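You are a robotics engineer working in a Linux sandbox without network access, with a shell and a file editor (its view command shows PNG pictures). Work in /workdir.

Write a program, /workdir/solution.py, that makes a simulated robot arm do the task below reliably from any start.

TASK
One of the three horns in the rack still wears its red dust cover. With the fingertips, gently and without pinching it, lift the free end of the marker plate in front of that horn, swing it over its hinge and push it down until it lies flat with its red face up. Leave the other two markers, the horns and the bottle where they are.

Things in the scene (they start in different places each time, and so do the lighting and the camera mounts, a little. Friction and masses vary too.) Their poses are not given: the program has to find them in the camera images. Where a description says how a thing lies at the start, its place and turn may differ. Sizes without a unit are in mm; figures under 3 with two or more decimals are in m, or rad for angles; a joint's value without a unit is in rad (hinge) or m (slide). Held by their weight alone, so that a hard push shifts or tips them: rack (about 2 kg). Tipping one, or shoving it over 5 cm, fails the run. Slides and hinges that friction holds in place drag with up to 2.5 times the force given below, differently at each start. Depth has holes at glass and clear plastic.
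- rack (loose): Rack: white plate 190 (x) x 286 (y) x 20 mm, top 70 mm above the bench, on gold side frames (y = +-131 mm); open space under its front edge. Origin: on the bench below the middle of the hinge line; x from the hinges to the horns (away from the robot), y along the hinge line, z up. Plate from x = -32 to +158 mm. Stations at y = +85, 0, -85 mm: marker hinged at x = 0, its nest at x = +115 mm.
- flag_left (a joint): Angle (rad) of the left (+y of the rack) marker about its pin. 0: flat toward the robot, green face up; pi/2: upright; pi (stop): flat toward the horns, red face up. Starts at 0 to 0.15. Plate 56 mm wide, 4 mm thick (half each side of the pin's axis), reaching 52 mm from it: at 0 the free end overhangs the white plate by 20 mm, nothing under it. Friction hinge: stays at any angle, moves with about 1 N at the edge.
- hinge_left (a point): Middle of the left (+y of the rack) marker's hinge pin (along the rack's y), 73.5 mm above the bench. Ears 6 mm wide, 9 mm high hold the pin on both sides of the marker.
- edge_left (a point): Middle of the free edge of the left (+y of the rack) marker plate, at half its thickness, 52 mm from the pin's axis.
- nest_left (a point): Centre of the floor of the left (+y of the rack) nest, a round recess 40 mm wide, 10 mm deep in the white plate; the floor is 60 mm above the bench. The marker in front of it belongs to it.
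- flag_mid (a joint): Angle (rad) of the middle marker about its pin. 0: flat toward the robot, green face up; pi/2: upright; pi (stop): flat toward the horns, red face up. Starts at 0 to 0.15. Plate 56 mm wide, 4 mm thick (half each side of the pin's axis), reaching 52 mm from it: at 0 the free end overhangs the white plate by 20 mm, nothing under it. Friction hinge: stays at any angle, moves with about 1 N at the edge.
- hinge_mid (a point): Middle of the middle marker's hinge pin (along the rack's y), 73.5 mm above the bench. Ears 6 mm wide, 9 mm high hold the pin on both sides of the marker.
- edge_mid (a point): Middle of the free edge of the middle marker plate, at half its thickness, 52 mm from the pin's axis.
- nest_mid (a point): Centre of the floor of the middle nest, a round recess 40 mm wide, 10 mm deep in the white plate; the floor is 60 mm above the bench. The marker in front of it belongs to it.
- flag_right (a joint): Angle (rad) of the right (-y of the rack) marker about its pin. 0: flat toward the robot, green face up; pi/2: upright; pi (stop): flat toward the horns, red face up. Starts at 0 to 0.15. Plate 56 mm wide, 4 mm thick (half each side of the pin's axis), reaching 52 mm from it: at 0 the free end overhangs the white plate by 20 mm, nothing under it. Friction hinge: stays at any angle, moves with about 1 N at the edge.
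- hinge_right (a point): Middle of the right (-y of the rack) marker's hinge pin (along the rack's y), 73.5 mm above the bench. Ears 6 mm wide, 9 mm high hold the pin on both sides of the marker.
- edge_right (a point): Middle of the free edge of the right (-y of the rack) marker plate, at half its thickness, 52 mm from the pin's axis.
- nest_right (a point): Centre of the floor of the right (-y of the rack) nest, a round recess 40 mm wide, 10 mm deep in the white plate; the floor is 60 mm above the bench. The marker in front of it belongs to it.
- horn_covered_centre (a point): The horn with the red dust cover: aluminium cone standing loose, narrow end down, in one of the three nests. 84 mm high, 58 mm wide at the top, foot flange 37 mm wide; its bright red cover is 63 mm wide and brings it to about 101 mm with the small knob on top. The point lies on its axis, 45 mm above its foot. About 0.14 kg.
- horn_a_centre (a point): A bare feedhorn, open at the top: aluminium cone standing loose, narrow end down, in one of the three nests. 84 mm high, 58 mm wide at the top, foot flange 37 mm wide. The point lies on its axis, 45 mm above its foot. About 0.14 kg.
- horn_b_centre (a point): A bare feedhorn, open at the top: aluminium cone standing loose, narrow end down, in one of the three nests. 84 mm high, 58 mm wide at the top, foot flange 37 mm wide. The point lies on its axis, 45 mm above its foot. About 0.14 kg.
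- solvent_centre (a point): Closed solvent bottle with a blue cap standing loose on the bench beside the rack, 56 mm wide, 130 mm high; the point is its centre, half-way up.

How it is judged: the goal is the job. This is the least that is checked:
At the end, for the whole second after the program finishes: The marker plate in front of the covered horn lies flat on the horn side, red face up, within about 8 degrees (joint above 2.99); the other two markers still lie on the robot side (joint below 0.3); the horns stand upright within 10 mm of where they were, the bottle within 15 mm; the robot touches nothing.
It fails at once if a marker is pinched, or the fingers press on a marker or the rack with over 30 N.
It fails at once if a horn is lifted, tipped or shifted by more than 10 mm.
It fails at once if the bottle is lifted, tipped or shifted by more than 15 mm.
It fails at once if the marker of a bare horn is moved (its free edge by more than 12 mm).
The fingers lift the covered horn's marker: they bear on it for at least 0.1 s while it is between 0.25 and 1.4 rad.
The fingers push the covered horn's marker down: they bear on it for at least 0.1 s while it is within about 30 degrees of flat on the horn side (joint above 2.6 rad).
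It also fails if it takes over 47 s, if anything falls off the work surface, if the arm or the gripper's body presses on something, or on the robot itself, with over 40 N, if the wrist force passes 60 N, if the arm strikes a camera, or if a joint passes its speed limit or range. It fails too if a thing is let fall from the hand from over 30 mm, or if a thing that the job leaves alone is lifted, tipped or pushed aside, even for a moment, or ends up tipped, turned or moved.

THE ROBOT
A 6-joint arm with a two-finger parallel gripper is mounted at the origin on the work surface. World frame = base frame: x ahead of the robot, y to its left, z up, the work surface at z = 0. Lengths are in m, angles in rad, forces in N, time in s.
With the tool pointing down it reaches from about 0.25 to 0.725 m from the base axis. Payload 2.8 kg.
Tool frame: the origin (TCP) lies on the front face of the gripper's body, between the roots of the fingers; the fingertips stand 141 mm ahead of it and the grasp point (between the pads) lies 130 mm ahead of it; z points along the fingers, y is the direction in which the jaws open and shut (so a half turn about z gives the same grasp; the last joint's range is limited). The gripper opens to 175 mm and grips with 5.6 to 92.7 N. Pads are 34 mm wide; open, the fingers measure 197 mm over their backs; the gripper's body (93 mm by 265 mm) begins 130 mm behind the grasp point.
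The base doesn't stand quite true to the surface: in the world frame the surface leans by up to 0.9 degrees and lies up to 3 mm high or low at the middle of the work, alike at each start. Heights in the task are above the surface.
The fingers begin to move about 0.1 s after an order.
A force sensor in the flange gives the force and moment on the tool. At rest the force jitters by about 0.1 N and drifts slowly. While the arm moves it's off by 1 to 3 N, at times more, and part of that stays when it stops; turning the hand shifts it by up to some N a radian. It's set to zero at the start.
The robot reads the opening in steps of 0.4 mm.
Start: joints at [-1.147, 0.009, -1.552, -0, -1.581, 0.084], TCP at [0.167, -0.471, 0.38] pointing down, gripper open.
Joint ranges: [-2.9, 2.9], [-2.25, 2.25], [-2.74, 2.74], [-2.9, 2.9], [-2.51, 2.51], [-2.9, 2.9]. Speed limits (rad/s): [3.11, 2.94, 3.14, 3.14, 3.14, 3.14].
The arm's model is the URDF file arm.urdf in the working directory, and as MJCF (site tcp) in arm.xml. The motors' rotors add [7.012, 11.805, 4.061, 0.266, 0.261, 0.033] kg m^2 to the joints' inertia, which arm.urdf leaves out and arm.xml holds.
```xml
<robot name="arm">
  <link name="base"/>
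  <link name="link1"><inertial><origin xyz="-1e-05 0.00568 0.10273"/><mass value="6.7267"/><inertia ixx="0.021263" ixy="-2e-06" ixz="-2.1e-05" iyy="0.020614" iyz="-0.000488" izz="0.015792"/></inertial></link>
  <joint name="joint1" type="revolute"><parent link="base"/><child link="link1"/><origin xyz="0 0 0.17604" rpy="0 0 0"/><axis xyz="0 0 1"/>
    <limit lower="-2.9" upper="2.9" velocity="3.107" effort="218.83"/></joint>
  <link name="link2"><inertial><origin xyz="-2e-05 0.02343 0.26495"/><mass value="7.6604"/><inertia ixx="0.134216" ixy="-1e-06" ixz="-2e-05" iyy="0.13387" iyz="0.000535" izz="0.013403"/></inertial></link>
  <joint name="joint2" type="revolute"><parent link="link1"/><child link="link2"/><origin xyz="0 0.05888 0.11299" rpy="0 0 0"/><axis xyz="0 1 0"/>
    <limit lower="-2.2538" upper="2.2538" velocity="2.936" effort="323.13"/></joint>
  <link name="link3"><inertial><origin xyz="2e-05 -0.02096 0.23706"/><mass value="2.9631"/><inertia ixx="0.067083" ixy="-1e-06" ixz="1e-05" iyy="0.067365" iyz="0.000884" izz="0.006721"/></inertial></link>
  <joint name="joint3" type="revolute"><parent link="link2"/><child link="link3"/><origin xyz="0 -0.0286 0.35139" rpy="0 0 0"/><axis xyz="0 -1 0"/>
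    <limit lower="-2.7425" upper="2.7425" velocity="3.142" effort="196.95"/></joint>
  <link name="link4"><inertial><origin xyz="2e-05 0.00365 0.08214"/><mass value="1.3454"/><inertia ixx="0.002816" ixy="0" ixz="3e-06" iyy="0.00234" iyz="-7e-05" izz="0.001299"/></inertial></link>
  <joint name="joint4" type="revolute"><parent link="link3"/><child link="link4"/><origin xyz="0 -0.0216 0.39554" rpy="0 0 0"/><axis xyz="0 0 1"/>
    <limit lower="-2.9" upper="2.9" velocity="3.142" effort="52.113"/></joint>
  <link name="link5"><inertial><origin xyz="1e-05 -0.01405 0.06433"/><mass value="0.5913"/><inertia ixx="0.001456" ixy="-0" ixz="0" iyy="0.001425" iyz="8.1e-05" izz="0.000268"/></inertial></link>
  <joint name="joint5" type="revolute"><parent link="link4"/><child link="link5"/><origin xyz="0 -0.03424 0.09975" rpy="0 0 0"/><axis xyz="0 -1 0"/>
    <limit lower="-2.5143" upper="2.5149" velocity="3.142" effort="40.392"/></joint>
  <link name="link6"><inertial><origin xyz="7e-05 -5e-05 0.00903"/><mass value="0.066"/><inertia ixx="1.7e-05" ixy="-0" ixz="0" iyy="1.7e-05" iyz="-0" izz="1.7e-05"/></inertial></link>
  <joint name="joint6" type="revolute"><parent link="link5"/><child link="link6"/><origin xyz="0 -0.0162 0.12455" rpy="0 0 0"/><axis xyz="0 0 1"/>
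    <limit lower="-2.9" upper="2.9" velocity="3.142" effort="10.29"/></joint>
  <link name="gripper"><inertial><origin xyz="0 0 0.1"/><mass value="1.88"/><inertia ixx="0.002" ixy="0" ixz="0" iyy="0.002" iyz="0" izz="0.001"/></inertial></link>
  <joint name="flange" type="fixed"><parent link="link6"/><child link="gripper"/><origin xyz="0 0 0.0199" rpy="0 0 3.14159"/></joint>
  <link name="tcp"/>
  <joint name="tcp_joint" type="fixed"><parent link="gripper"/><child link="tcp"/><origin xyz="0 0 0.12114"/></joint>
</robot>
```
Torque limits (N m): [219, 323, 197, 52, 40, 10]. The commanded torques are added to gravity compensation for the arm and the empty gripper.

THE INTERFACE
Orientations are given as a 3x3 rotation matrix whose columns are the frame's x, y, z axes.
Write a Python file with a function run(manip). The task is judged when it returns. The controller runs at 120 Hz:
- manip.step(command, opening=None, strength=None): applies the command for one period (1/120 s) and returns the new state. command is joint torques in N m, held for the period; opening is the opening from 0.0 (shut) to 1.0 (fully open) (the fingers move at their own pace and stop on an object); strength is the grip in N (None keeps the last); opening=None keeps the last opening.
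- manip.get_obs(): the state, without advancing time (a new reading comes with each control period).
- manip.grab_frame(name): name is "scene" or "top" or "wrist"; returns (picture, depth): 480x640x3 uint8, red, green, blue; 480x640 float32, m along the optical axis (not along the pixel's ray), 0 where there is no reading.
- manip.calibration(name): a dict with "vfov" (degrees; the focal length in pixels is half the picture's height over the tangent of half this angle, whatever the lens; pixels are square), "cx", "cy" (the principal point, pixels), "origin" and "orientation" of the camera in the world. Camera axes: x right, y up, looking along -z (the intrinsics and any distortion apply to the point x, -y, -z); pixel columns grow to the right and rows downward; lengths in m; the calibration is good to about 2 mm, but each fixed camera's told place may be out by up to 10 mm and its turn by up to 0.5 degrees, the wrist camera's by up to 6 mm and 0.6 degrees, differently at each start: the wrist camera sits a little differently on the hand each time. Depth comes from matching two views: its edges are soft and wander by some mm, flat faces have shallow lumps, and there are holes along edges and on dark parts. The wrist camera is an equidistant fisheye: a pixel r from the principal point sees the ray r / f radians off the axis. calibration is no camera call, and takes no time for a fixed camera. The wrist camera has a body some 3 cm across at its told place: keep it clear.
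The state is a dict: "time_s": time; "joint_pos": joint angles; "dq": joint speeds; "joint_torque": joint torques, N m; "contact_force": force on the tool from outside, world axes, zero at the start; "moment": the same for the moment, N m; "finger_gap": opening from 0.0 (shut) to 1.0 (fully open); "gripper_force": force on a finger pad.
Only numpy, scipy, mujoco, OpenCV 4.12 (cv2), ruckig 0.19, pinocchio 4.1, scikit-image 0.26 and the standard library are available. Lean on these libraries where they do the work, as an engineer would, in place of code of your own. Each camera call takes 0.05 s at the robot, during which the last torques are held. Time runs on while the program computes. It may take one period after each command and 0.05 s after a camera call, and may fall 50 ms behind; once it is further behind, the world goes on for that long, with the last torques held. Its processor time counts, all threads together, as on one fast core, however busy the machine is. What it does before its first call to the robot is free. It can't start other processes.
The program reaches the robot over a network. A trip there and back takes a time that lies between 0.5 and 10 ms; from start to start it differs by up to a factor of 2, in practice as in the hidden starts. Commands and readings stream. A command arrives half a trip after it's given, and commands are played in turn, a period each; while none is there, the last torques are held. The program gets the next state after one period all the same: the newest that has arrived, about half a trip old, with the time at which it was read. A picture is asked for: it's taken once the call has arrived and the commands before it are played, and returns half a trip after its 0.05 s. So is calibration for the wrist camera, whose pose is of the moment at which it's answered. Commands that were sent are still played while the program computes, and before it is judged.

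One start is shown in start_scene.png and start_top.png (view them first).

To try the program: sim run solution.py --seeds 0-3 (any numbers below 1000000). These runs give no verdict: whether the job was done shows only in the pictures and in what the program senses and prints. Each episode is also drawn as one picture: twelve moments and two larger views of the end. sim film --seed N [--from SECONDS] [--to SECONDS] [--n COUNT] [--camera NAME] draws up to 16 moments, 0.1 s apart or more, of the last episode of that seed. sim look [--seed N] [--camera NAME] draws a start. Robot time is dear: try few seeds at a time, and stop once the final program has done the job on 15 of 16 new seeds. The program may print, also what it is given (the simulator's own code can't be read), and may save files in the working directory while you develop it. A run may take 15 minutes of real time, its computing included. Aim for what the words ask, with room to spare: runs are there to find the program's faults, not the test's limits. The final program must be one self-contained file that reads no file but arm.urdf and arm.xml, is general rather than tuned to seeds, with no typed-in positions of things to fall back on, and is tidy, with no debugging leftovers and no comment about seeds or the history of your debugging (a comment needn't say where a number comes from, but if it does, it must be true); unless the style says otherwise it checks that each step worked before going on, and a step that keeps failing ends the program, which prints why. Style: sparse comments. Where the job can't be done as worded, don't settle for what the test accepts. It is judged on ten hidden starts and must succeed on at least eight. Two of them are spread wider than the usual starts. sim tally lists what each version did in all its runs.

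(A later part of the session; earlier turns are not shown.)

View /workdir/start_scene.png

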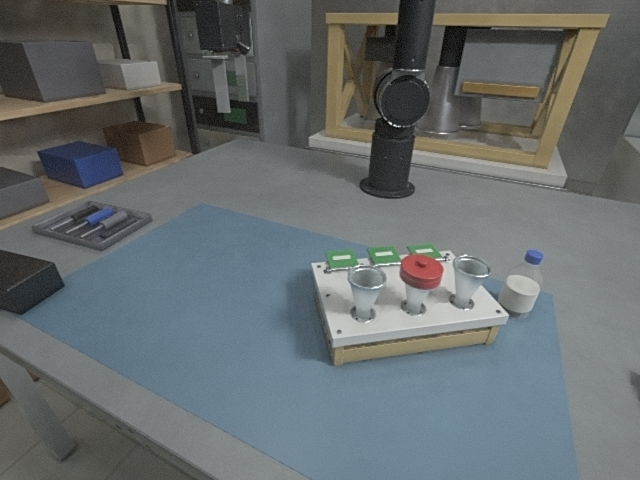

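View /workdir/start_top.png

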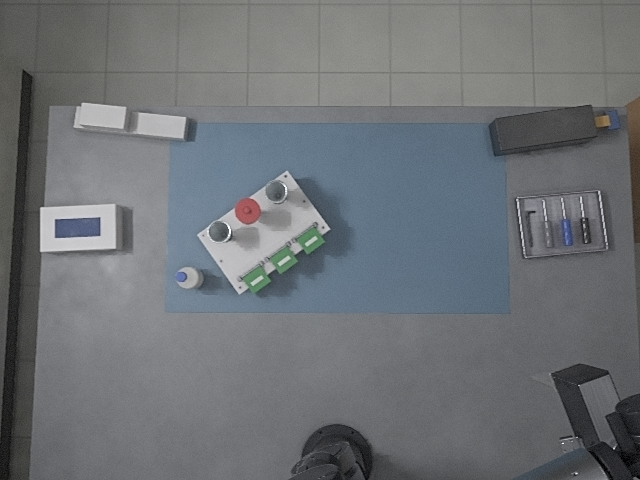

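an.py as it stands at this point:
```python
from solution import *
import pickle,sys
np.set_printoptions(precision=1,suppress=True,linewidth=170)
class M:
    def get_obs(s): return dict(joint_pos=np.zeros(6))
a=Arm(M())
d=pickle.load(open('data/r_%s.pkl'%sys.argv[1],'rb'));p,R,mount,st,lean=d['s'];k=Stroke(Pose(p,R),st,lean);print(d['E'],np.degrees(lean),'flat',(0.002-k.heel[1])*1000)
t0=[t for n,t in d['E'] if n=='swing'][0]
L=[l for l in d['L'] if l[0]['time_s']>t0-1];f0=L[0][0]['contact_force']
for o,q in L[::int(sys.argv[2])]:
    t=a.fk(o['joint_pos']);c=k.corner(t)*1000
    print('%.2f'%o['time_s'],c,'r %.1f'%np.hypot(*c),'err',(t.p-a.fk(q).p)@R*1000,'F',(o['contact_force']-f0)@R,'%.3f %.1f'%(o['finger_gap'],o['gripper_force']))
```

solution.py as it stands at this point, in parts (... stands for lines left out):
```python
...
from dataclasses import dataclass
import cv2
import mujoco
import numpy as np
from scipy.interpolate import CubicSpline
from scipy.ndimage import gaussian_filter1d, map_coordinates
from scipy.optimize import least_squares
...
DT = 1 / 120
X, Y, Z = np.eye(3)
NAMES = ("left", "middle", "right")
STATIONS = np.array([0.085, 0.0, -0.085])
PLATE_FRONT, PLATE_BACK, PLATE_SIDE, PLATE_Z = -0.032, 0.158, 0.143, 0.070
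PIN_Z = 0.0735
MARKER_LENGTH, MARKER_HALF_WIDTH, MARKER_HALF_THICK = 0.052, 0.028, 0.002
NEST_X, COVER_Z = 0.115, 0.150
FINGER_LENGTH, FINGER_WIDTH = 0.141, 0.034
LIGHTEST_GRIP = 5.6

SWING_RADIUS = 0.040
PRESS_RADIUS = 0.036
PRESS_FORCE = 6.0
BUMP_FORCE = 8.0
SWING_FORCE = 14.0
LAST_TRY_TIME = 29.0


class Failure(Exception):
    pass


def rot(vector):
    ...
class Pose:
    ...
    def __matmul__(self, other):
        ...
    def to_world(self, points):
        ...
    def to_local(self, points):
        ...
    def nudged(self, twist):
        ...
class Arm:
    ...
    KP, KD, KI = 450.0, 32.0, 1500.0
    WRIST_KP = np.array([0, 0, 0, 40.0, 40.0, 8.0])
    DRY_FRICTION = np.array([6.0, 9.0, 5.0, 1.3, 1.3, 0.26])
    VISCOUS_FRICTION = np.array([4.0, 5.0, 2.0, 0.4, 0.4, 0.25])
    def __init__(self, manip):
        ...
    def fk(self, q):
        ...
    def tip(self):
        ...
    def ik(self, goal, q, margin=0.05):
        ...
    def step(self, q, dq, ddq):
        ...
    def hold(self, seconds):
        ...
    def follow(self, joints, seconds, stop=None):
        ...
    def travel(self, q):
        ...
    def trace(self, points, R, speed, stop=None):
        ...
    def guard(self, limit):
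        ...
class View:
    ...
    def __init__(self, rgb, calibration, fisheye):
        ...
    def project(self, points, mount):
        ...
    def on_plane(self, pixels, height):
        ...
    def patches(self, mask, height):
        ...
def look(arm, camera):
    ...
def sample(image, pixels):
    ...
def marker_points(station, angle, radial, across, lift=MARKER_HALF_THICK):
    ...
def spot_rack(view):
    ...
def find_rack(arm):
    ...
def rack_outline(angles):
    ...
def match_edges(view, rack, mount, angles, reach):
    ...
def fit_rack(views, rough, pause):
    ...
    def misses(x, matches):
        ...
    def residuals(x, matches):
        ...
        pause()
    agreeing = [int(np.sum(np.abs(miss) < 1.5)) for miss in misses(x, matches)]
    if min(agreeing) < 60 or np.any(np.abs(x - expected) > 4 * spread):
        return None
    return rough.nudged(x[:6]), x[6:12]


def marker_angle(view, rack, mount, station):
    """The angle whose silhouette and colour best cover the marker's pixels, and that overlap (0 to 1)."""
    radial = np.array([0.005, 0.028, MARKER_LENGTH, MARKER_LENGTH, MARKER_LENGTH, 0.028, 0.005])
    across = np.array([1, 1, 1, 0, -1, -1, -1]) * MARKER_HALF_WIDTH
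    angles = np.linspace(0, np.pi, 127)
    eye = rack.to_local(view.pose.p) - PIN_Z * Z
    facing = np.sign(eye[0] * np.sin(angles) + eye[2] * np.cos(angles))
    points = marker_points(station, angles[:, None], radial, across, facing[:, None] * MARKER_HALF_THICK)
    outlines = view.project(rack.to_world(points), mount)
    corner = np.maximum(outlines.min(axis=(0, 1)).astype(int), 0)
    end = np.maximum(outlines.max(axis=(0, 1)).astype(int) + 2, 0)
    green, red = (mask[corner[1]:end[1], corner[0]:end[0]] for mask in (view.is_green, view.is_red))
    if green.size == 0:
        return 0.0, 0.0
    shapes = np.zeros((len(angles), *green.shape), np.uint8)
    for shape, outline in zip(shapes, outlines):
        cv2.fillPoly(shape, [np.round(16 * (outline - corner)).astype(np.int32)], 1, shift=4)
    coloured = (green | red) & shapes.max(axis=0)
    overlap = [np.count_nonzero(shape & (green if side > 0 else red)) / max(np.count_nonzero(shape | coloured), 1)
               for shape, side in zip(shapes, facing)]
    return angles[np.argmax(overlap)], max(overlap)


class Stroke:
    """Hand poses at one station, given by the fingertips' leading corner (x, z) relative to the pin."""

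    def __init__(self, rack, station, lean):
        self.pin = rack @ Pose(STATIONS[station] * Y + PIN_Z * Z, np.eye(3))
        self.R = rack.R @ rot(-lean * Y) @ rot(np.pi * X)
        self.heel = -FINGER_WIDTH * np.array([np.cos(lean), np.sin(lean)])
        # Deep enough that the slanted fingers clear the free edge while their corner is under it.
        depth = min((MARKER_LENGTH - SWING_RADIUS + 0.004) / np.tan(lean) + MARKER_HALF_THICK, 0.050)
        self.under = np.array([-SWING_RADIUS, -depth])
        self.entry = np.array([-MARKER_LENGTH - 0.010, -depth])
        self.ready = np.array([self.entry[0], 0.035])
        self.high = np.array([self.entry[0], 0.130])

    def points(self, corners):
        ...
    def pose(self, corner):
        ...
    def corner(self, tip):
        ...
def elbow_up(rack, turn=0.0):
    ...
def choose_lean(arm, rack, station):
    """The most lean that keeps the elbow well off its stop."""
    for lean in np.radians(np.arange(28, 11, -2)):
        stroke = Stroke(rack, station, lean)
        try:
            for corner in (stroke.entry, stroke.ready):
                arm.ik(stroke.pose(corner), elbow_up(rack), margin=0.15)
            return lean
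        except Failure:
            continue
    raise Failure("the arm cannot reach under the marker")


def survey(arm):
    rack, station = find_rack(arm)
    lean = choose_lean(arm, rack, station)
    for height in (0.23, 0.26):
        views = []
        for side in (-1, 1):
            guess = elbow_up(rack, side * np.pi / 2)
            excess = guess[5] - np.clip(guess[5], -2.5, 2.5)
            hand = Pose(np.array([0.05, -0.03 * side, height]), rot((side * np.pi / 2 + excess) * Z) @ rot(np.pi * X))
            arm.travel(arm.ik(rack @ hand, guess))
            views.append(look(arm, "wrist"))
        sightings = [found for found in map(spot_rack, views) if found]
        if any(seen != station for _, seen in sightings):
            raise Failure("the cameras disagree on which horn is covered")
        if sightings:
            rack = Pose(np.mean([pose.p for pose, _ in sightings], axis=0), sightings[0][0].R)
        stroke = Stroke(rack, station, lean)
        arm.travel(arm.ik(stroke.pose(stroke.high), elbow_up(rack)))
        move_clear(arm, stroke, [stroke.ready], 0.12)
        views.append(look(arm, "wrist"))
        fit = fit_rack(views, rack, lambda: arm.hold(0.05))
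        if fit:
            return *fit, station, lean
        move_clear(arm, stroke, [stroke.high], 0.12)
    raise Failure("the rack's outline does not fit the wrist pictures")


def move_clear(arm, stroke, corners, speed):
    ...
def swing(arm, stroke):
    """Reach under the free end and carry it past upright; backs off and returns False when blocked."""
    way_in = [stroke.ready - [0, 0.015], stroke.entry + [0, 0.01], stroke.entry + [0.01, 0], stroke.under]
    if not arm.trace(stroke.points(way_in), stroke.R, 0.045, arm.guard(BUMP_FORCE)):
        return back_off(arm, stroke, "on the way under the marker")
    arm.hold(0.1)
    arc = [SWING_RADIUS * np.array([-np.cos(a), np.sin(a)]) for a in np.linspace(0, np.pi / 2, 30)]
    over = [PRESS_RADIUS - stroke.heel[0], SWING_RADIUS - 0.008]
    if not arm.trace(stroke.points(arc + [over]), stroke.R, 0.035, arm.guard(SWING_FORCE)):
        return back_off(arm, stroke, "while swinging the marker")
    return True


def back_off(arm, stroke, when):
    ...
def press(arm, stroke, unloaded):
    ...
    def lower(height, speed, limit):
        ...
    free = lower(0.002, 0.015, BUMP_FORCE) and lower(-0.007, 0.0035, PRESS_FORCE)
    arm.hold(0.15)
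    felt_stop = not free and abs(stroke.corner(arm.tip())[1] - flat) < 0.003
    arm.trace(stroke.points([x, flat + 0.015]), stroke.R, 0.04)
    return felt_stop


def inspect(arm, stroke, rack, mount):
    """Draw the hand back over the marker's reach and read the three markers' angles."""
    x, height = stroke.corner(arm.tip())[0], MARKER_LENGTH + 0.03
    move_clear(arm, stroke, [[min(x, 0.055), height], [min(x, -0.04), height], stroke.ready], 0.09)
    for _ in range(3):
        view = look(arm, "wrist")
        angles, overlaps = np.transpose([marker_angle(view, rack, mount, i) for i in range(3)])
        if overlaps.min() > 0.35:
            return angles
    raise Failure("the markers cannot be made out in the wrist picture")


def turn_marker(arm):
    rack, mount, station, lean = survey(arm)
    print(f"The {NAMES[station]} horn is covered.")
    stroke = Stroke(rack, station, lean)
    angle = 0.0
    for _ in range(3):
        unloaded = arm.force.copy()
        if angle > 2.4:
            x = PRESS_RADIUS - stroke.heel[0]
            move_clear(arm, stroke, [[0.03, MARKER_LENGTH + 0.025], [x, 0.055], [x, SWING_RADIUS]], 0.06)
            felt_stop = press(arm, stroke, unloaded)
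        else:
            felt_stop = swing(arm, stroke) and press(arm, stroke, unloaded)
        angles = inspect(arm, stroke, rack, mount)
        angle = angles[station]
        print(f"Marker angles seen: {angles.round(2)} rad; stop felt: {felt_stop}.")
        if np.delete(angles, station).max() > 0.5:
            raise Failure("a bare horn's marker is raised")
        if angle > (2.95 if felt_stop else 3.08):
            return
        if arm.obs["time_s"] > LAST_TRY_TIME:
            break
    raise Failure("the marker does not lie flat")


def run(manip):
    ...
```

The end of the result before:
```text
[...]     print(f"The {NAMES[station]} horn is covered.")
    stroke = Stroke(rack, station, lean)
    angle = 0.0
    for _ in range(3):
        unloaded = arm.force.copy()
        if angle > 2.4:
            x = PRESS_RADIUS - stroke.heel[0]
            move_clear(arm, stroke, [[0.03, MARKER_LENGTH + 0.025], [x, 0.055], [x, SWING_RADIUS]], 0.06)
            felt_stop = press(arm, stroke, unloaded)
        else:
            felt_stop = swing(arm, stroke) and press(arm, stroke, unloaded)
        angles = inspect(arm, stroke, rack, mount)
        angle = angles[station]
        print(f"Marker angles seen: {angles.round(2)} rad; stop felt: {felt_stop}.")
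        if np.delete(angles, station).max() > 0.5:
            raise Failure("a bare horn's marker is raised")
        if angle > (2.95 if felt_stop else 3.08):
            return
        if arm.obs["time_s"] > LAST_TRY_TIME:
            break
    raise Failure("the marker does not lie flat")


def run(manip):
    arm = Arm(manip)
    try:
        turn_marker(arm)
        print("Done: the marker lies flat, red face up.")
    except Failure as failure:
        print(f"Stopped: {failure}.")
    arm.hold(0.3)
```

```bash
cd /workdir; python - <<'E'
s=open('solution.py').read()
def rep(a,b):
    global s
    assert s.count(a)==1,a
    s=s.replace(a,b)
rep("        self.under = np.array([-SWING_RADIUS, -depth])\n","""        self.radius = max(SWING_RADIUS, MARKER_LENGTH + 0.002 - (depth - MARKER_HALF_THICK) * np.tan(lean))
        self.under = np.array([-self.radius, -depth])
""")
rep("arc = [SWING_RADIUS *","arc = [stroke.radius *")
rep("read the three markers' angles.","read the markers' angles; nan if unclear, as when edge-on.")
rep('''        if overlaps.min() > 0.35:
            return angles
    raise Failure("the markers cannot be made out in the wrist picture")
''','''        angles[overlaps < 0.35] = np.nan
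        if np.isfinite(angles).all():
            break
    return angles
''')
rep("np.delete(angles, station).max() > 0.5","np.any(np.delete(angles, station) > 0.5)")
rep("the marker does not lie flat","the marker is not seen to lie flat")
rep('''            hand = Pose(np.array([0.05, -0.03 * side, height]), rot((side * np.pi / 2 + excess) * Z) @ rot(np.pi * X))
            arm.travel(arm.ik(rack @ hand, guess))''','''            R = rot((side * np.pi / 2 + excess) * Z) @ rot(np.pi * X)
            arm.travel(arm.ik(rack @ Pose(np.array([0.05, -0.03 * side, height]), R), guess))''')
open('solution.py','w').write(s)
E
cat solution.py tail.py > dev.py
sed 's/arm.guard(SWING_FORCE)/(lambda: arm.obs["time_s"]<16 and stroke.corner(arm.tip())[0]>-.025)/' dev.py > dev_retry.py; sim run dev_retry.py --seeds 11
sed 's/np.arange(28, 11, -2)/np.arange(12, 11, -2)/; s/arm.guard(SWING_FORCE)/(lambda: stroke.corner(arm.tip())[0]>.066)/' dev.py > dev_lean.py; sim run dev_lean.py --seeds 35 | tee out.txt;  python an.py $(grep -oP 'tag \K\S+' out.txt) 30 | head -30
```

```text
seed 11: ran (40.41 s, 0.17 s of it while the program computed)
  peaks (forces smoothed over 0.04 s; joint_speed as a share of its limit): {'wrist_N': 10.21, 'joint_speed': 0.7}
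  printed:
    The right horn is covered.
    Met resistance while swinging the marker; backing off.
    Marker angles seen: [0.05 0.02  nan] rad; stop felt: False.
    Marker angles seen: [0.05 0.02 2.12] rad; stop felt: True.
    Marker angles seen: [0.05 0.02 3.14] rad; stop felt: True.
    Done: the marker lies flat, red face up.
    tag 571_-26
seed 11 drawn, picture: /workdir/pics/film_13_11.png
1 run
seed 35: ran (29.47 s)
  peaks (forces smoothed over 0.04 s; joint_speed as a share of its limit): {'wrist_N': 7.98, 'joint_speed': 0.7}
  printed:
    The left horn is covered.
    Met resistance while swinging the marker; backing off.
    Marker angles seen: [2.54 0.02 0.  ] rad; stop felt: False.
    Marker angles seen: [3.14 0.1  0.  ] rad; stop felt: True.
    Done: the marker lies flat, red face up.
    tag 488_49
seed 35 drawn, picture: /workdir/pics/film_14_35.png
1 run
[('survey', 0.0), ('swing', 8.975), ('inspect', 16.875), ('press', 21.4833), ('inspect', 25.2417)] 12.000000000000002 flat 9.068997487803816
7.98 [-63.4  85.8] r 106.7 err [-0.1  0.1 -0.1] F [0. 0. 0.] 0.002 0.0
8.23 [-62.8  40.1] r 74.5 err [0.1 0.  0. ] F [ 0.7  0.7 -2.9] 0.002 0.0
8.48 [-62.8  34. ] r 71.4 err [0.1 0.2 0.2] F [ 0.2  0.6 -1.4] 0.002 0.0
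8.80 [-62.8  34. ] r 71.4 err [0.1 0.2 0.2] F [ 0.2  0.4 -1.2] 0.002 0.0
9.05 [-62.8  34. ] r 71.4 err [0.1 0.2 0.2] F [ 0.3  0.4 -0.5] 0.002 0.0
9.30 [-62.4  30.7] r 69.6 err [ 0.3 -1.8 -0.3] F [ 1.3  0.1 -1. ] 0.002 0.0
9.55 [-61.5  22. ] r 65.3 err [ 0.6 -1.2  0.3] F [ 0.4  0.5 -0.3] 0.002 0.0
9.80 [-61.7   5.6] r 61.9 err [ 0.4 -0.8  0.2] F [ 0.5  0.1 -1. ] 0.002 0.0
10.05 [-62. -15.] r 63.8 err [ 0.  -0.1  0. ] F [ 1.5  0.1 -1.5] 0.002 0.0
10.30 [-62.3 -35.5] r 71.7 err [-0.3  0.6 -0.2] F [-0.4 -0.5 -1.7] 0.002 0.0
10.55 [-54.5 -48.2] r 72.8 err [-0.5  0.6 -0.4] F [-0.4  0.5 -2.1] 0.002 0.0
10.80 [-46.4 -50.2] r 68.3 err [-0.3  0.4 -0.2] F [-0.1  0.1 -1.1] 0.002 0.0
11.05 [-44.6 -50.3] r 67.2 err [-0.8  0.3 -0.3] F [ 0.4  0.2 -1.4] 0.002 0.0
11.30 [-44.6 -50.3] r 67.2 err [-0.8  0.3 -0.3] F [ 0.6  0.4 -1.3] 0.002 0.0
11.55 [-44.6 -50.3] r 67.2 err [-0.8  0.3 -0.6] F [ 0.1  0.1 -1.7] 0.002 0.0
11.80 [-42.5 -47.8] r 64.0 err [1.3 0.9 0.1] F [ 0.7  0.1 -1.7] 0.002 0.0
12.05 [-43.  -44.2] r 61.7 err [0.8 0.5 0.3] F [ 1.1  0.2 -2.3] 0.002 0.0
12.30 [-43.7 -38.9] r 58.5 err [ 0.1 -0.1  0.1] F [ 0.1  0.7 -3.2] 0.002 0.5
12.55 [-43.9 -31.1] r 53.8 err [-0.1 -0.6 -0. ] F [-0.8  1.1 -3.1] 0.002 0.8
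12.80 [-43.5 -20.7] r 48.2 err [ 0.3 -1.   0.2] F [-0.3  0.8 -3. ] 0.002 0.6
13.05 [-43.3  -8.3] r 44.1 err [ 0.5 -1.3  0.3] F [-0.9  0.  -3.6] 0.002 0.6
13.30 [-43.2   5.5] r 43.5 err [ 0.2 -0.6  0.1] F [-0.2 -0.3 -3.4] 0.002 0.6
13.55 [-38.8  20.1] r 43.7 err [ 0.1 -0.2  0.1] F [-0.3  0.2 -3.8] 0.002 0.6
13.80 [-29.2  32.6] r 43.7 err [-0.1  0.  -0. ] F [-1.1  0.2 -3.3] 0.002 0.6
14.05 [-15.3  40.9] r 43.7 err [-0.1  0.1 -0. ] F [-0.9 -0.  -3.2] 0.002 0.7
14.30 [-0.2 43.6] r 43.6 err [-0.8 -0.   0.1] F [-1.3  1.  -0.8] 0.002 0.9
14.55 [15.2 41.1] r 43.8 err [-0.4 -0.2  0. ] F [-2.   0.7 -2.3] 0.002 0.8
14.80 [28.8 38.6] r 48.2 err [-0.5 -0.6 -0.1] F [-1.8 -0.2 -2.6] 0.002 0.7
15.05 [41.9 37.1] r 56.0 err [ 0.7 -0.4  0.4] F [-0.9 -0.2 -0.7] 0.002 0.5
```

```bash
cd /workdir; cat > t7.py <<'E'
from solution import *
import pickle,sys
d=pickle.load(open('data/r_571_-26.pkl','rb'));I=[];J=[];p,R,mount,st,lean=d['s'];print(d['E'])
for a in d['F'][-3:]:
    v=View(*a);im=a[0][...,::-1]//2;im[v.is_green>0]=(0,255,0);im[v.is_red>0]=(0,0,255);I.append(im);J.append(a[0][...,::-1])
for a in d['F'][3:]:
    v=View(*a);px=v.project(Pose(p,R).to_world(marker_points(st,np.pi,np.array([.012,.045,.07]),.015)),mount).astype(int)
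    print(marker_angle(v,Pose(p,R),mount,st),a[0][px[:,1],px[:,0]].tolist())
cv2.imwrite('m.png',np.vstack([np.hstack(J),np.hstack(I)]))
E
python t7.py; cp data/r_571_-26.pkl data/r_glare.pkl
```

View /workdir/m.png

```text
[('survey', 0.0), ('swing', 8.7917), ('inspect', 14.175), ('swing', 15.5333), ('press', 22.1083), ('inspect', 24.6167), ('swing', 27.0917), ('press', 33.6667), ('inspect', 36.1917)]
(np.float64(0.024933275028490423), np.float64(0.8246560059501673)) [[178, 175, 166], [181, 178, 169], [174, 171, 161]]
(np.float64(0.9973310011396169), np.float64(0.20874103065883887)) [[174, 171, 162], [177, 175, 165], [174, 171, 161]]
(np.float64(0.9973310011396169), np.float64(0.20939334637964774)) [[173, 170, 161], [179, 177, 167], [173, 170, 161]]
(np.float64(0.9973310011396169), np.float64(0.21045751633986928)) [[173, 170, 161], [177, 174, 165], [172, 169, 159]]
(np.float64(2.119328377421686), np.float64(0.8747930463576159)) [[176, 76, 74], [168, 66, 64], [174, 171, 161]]
(np.float64(3.141592653589793), np.float64(0.875)) [[173, 74, 72], [175, 72, 71], [175, 172, 163]]
```

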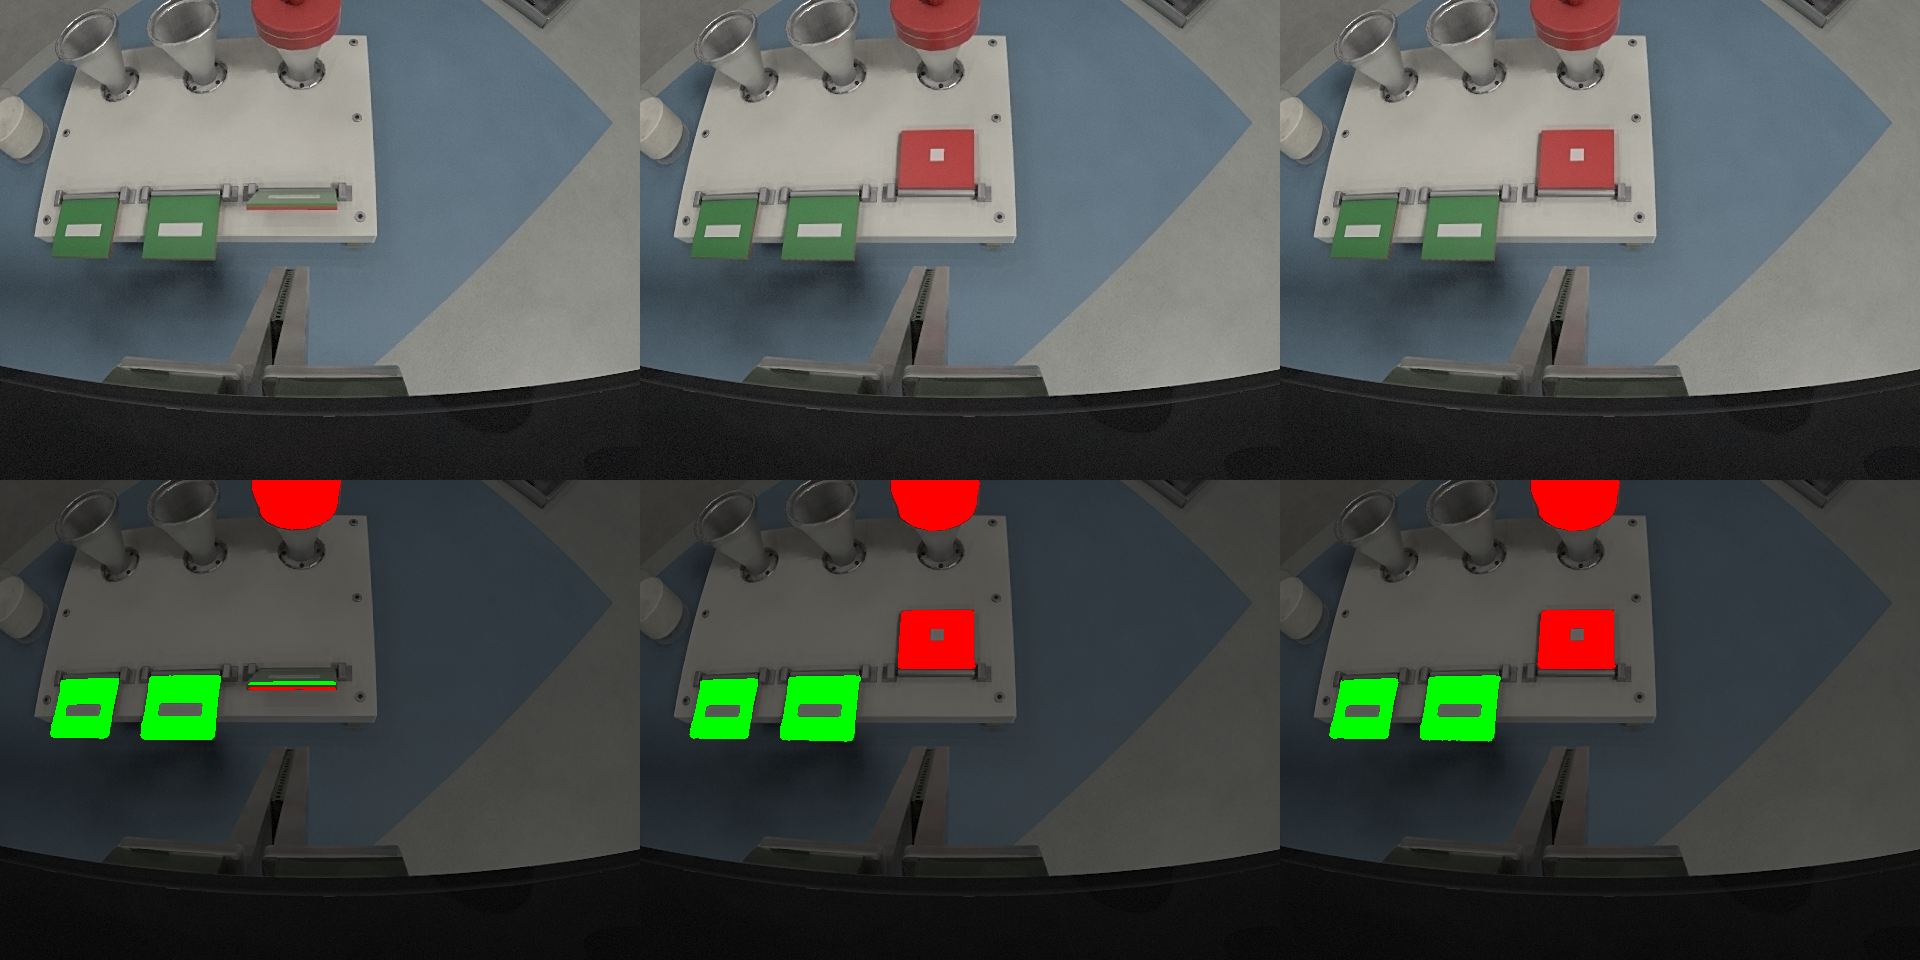

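```bash
cd /workdir; python - <<'E'
s=open('solution.py').read()
def rep(a,b):
    global s
    assert s.count(a)==1,a
    s=s.replace(a,b)
rep('''def marker_angle(view, rack, mount, station):
    """The angle whose silhouette and colour best cover the marker's pixels, and that overlap (0 to 1)."""''','''def marker_overlaps(view, rack, mount, station, angles):
    """For each angle, how well (0 to 1) the marker's silhouette and colour would match the picture."""''')
rep("    angles = np.linspace(0, np.pi, 127)\n","")
rep("        return 0.0, 0.0\n","        return np.zeros(len(angles))\n")
a=s.index("    overlap = [np.count");b=s.index("class Stroke")
s=s[:a]+'''    return [np.count_nonzero(shape & (green if side > 0 else red)) / max(np.count_nonzero(shape | coloured), 1)
            for shape, side in zip(shapes, facing)]


def marker_angle(views, rack, mount, station):
    """A marker's angle, or nan if unclear. One view alone would leave two mirror solutions."""
    angles = np.linspace(0, np.pi, 127)
    overlaps = np.mean([marker_overlaps(view, rack, mount, station, angles) for view in views], axis=0)
    return angles[overlaps.argmax()] if overlaps.max() > 0.35 else np.nan


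'''+s[b:]
a=s.index("def inspect(");b=s.index("def turn_marker")
s=s[:a]+'''def inspect(arm, stroke, rack, mount):
    """Draw the hand back over the marker's reach and read the three markers' angles on the way."""
    x, height = stroke.corner(arm.tip())[0], MARKER_LENGTH + 0.03
    views = []
    for corners in ([[min(x, 0.055), height], [-0.03, height]], [[-0.055, 0.06], stroke.ready]):
        move_clear(arm, stroke, corners, 0.08)
        views.append(look(arm, "wrist"))
    return np.array([marker_angle(views, rack, mount, station) for station in range(3)])


'''+s[b:]
rep("LAST_TRY_TIME = 29.0","LAST_TRY_TIME = 28.0")
open('solution.py','w').write(s)
E
cat solution.py tail.py > dev.py
sed 's/arm.guard(SWING_FORCE)/(lambda: arm.obs["time_s"]<16 and stroke.corner(arm.tip())[0]>-.025)/' dev.py > dev_retry.py; sim run dev_retry.py --seeds 11 && sim run solution.py --seeds 100-103
```

```text
seed 11: ran (29.67 s, 0.05 s of it while the program computed)
  peaks (forces smoothed over 0.04 s; joint_speed as a share of its limit): {'wrist_N': 8.79, 'joint_speed': 0.7}
  printed:
    The right horn is covered.
    Met resistance while swinging the marker; backing off.
    Marker angles seen: [0.05 0.05 1.  ] rad; stop felt: False.
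    Marker angles seen: [0.02 0.05 3.14] rad; stop felt: True.
    Done: the marker lies flat, red face up.
    tag 571_-26
seed 11 drawn, picture: /workdir/pics/film_15_11.png
1 run
seed 100: ran (22.72 s, 0.05 s of it while the program computed)
  peaks (forces smoothed over 0.04 s; joint_speed as a share of its limit): {'wrist_N': 8.68, 'joint_speed': 0.7}
  printed:
    The middle horn is covered.
    Marker angles seen: [0.12 3.14 0.02] rad; stop felt: True.
    Done: the marker lies flat, red face up.
seed 101: ran (22.59 s, 0.06 s of it while the program computed)
  peaks (forces smoothed over 0.04 s; joint_speed as a share of its limit): {'wrist_N': 7.27, 'joint_speed': 0.7}
  printed:
    The right horn is covered.
    Marker angles seen: [0.   0.02 3.14] rad; stop felt: True.
    Done: the marker lies flat, red face up.
seed 102: ran (22.42 s, 0.05 s of it while the program computed)
  peaks (forces smoothed over 0.04 s; joint_speed as a share of its limit): {'wrist_N': 7.95, 'joint_speed': 0.7}
  printed:
    The middle horn is covered.
    Marker angles seen: [0.05 3.14 0.05] rad; stop felt: True.
    Done: the marker lies flat, red face up.
seed 103: ran (22.99 s, 0.06 s of it while the program computed)
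  peaks (forces smoothed over 0.04 s; joint_speed as a share of its limit): {'wrist_N': 7.57, 'joint_speed': 0.7}
  printed:
    The left horn is covered.
    Marker angles seen: [3.14 0.07 0.  ] rad; stop felt: True.
    Done: the marker lies flat, red face up.
seed 100 drawn, picture: /workdir/pics/film_19_100.png
seed 101 drawn, picture: /workdir/pics/film_19_101.png
seed 102 drawn, picture: /workdir/pics/film_19_102.png
seed 103 drawn, picture: /workdir/pics/film_19_103.png
4 run
```

```bash
cd /workdir; sim run solution.py --seeds 104-109 | tee o1.txt | grep -v printed; [ $(grep -c Done o1.txt) = 6 ] && sim run solution.py --seeds 110-115 | grep -v printed
python -c "
import cv2,glob,numpy as np
F=[cv2.imread(glob.glob(f'pics/film_*_{s}.png')[0]) for s in range(100,116)]
g=lambda I:np.vstack([np.hstack(I[i:i+4]) for i in range(0,16,4)])
cv2.imwrite('m.png',g([cv2.resize(f[675:1005,:600],(480,264)) for f in F]))
cv2.imwrite('m2.png',g([np.hstack([f[:225,40:280],cv2.convertScaleAbs(cv2.absdiff(f[:225,40:280],f[450:675,940:1180]),alpha=3)]) for f in F]))"
```

View /workdir/m.png

View /workdir/m2.png

```text
seed 104: ran (22.62 s)
  peaks (forces smoothed over 0.04 s; joint_speed as a share of its limit): {'wrist_N': 8.3, 'joint_speed': 0.7}
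    The middle horn is covered.
    Marker angles seen: [0.   3.14 0.02] rad; stop felt: True.
    Done: the marker lies flat, red face up.
seed 105: ran (22.97 s, 0.06 s of it while the program computed)
  peaks (forces smoothed over 0.04 s; joint_speed as a share of its limit): {'wrist_N': 8.09, 'joint_speed': 0.7}
    The right horn is covered.
    Marker angles seen: [0.07  nan 3.14] rad; stop felt: True.
    Done: the marker lies flat, red face up.
seed 106: ran (22.21 s)
  peaks (forces smoothed over 0.04 s; joint_speed as a share of its limit): {'wrist_N': 8.19, 'joint_speed': 0.7}
    The middle horn is covered.
    Marker angles seen: [0.05 3.14 0.  ] rad; stop felt: True.
    Done: the marker lies flat, red face up.
seed 107: ran (22.33 s, 0.05 s of it while the program computed)
  peaks (forces smoothed over 0.04 s; joint_speed as a share of its limit): {'wrist_N': 8.41, 'joint_speed': 0.7}
    The left horn is covered.
    Marker angles seen: [3.14 0.07 0.  ] rad; stop felt: True.
    Done: the marker lies flat, red face up.
seed 108: ran (22.51 s)
  peaks (forces smoothed over 0.04 s; joint_speed as a share of its limit): {'wrist_N': 8.43, 'joint_speed': 0.7}
    The left horn is covered.
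    Marker angles seen: [3.14 0.07 0.  ] rad; stop felt: True.
    Done: the marker lies flat, red face up.
seed 109: ran (22.66 s, 0.05 s of it while the program computed)
  peaks (forces smoothed over 0.04 s; joint_speed as a share of its limit): {'wrist_N': 7.95, 'joint_speed': 0.7}
    The left horn is covered.
    Marker angles seen: [3.14 0.07 0.1 ] rad; stop felt: True.
    Done: the marker lies flat, red face up.
seed 104 drawn, picture: /workdir/pics/film_25_104.png
seed 105 drawn, picture: /workdir/pics/film_25_105.png
seed 106 drawn, picture: /workdir/pics/film_25_106.png
seed 107 drawn, picture: /workdir/pics/film_25_107.png
seed 108 drawn, picture: /workdir/pics/film_25_108.png
seed 109 drawn, picture: /workdir/pics/film_25_109.png
6 run
seed 110: ran (22.72 s, 0.05 s of it while the program computed)
  peaks (forces smoothed over 0.04 s; joint_speed as a share of its limit): {'wrist_N': 9.08, 'joint_speed': 0.7}
    The middle horn is covered.
    Marker angles seen: [0.07 3.14 0.05] rad; stop felt: True.
    Done: the marker lies flat, red face up.
seed 111: ran (22.67 s)
  peaks (forces smoothed over 0.04 s; joint_speed as a share of its limit): {'wrist_N': 7.94, 'joint_speed': 0.7}
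    The right horn is covered.
    Marker angles seen: [0.05 0.1  3.14] rad; stop felt: True.
    Done: the marker lies flat, red face up.
seed 112: ran (22.96 s)
  peaks (forces smoothed over 0.04 s; joint_speed as a share of its limit): {'wrist_N': 9.08, 'joint_speed': 0.7}
    The middle horn is covered.
    Marker angles seen: [0.05 3.14 0.02] rad; stop felt: True.
    Done: the marker lies flat, red face up.
seed 113: ran (21.98 s)
  peaks (forces smoothed over 0.04 s; joint_speed as a share of its limit): {'wrist_N': 7.85, 'joint_speed': 0.7}
    The right horn is covered.
    Marker angles seen: [0.   0.15 3.14] rad; stop felt: True.
    Done: the marker lies flat, red face up.
seed 114: ran (22.26 s)
  peaks (forces smoothed over 0.04 s; joint_speed as a share of its limit): {'wrist_N': 7.14, 'joint_speed': 0.7}
    The middle horn is covered.
    Marker angles seen: [0.   3.14 0.05] rad; stop felt: True.
    Done: the marker lies flat, red face up.
seed 115: ran (22.94 s, 0.06 s of it while the program computed)
  peaks (forces smoothed over 0.04 s; joint_speed as a share of its limit): {'wrist_N': 7.87, 'joint_speed': 0.7}
    The right horn is covered.
    Marker angles seen: [0.05 0.1  3.14] rad; stop felt: True.
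    Done: the marker lies flat, red face up.
seed 110 drawn, picture: /workdir/pics/film_31_110.png
seed 111 drawn, picture: /workdir/pics/film_31_111.png
seed 112 drawn, picture: /workdir/pics/film_31_112.png
seed 113 drawn, picture: /workdir/pics/film_31_113.png
seed 114 drawn, picture: /workdir/pics/film_31_114.png
seed 115 drawn, picture: /workdir/pics/film_31_115.png
6 run
```

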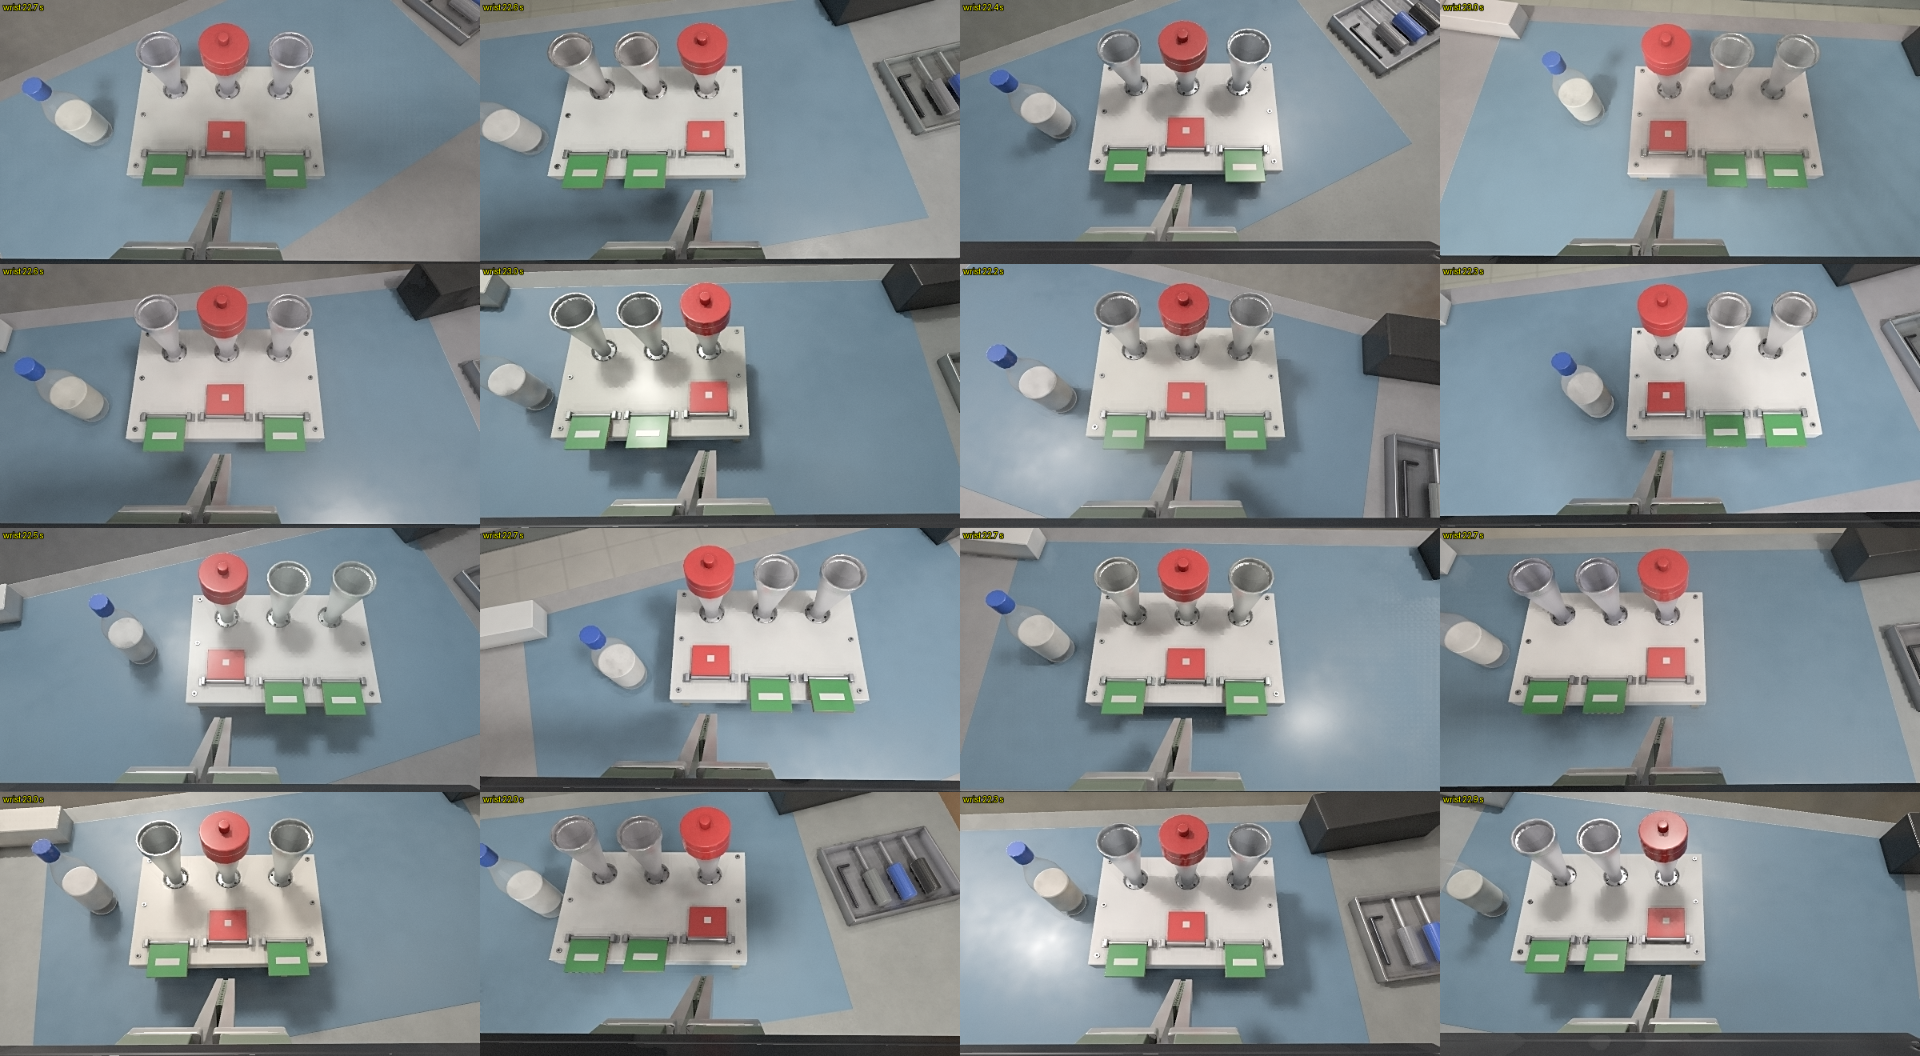

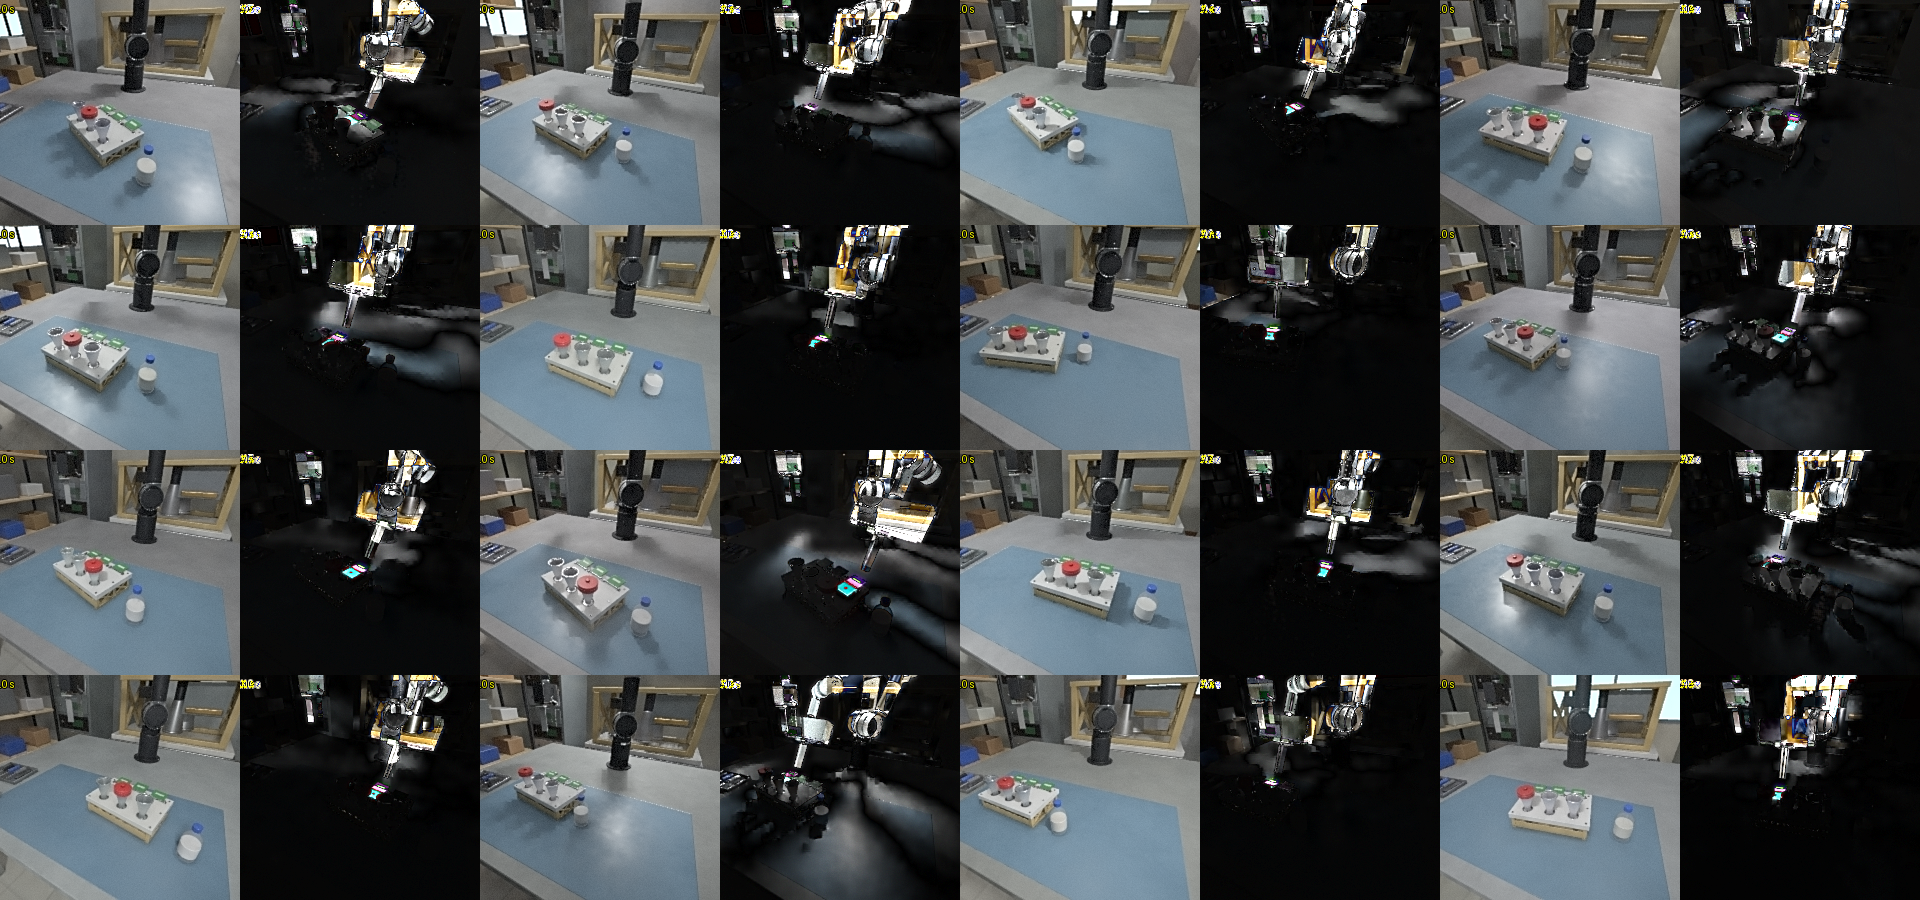

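```bash
cd /workdir; sim tally | tail -40; mkdir -p scratch; mv base.py c1.py grab.py t.py t[2-7].py tail.py an.py dev*.py *.txt m.png m2.png data scratch/; grep -n -i -E 'seed|pickle|open\(|#' solution.py; ls
```

```text
version 1, grab.py: 4 runs, on seeds 0-3; peak wrist force 0 N, highest fall 0 mm, largest shift of a thing to be left alone 0 mm
version 2, c1.py: 2 runs, on seeds 1-2; peak wrist force 3 N, highest fall 0 mm, largest shift of a thing to be left alone 0 mm
version 3, dev.py: 1 runs, on seeds 2; peak wrist force 11 N, highest fall 0 mm, largest shift of a thing to be left alone 0 mm
version 4, dev.py: 3 runs, on seeds 15,19,34; peak wrist force 9 N, highest fall 0 mm, largest shift of a thing to be left alone 0 mm
version 5, dev_lean.py: 1 runs, on seeds 35; peak wrist force 8 N, highest fall 0 mm, largest shift of a thing to be left alone 2 mm
version 6, dev_retry.py: 1 runs, on seeds 11; peak wrist force 5 N, highest fall 0 mm, largest shift of a thing to be left alone 0 mm
version 7, dev_retry.py: 1 runs, on seeds 11; peak wrist force 10 N, highest fall 0 mm, largest shift of a thing to be left alone 0 mm
version 8, dev_lean.py: 1 runs, on seeds 35; peak wrist force 8 N, highest fall 0 mm, largest shift of a thing to be left alone 0 mm
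version 9, dev_retry.py: 1 runs, on seeds 11; peak wrist force 9 N, highest fall 0 mm, largest shift of a thing to be left alone 0 mm
version 10, solution.py as it stands: 16 runs, on seeds 100-115; peak wrist force 9 N, highest fall 0 mm, largest shift of a thing to be left alone 0 mm
168:            # The fixed cameras see mostly grey bench and floor, which gives the white balance.
348:        # Deep enough that the slanted fingers clear the free edge while their corner is under it.
arm.urdf
arm.xml
pics
scratch
solution.py
start_scene.png
start_top.png
```

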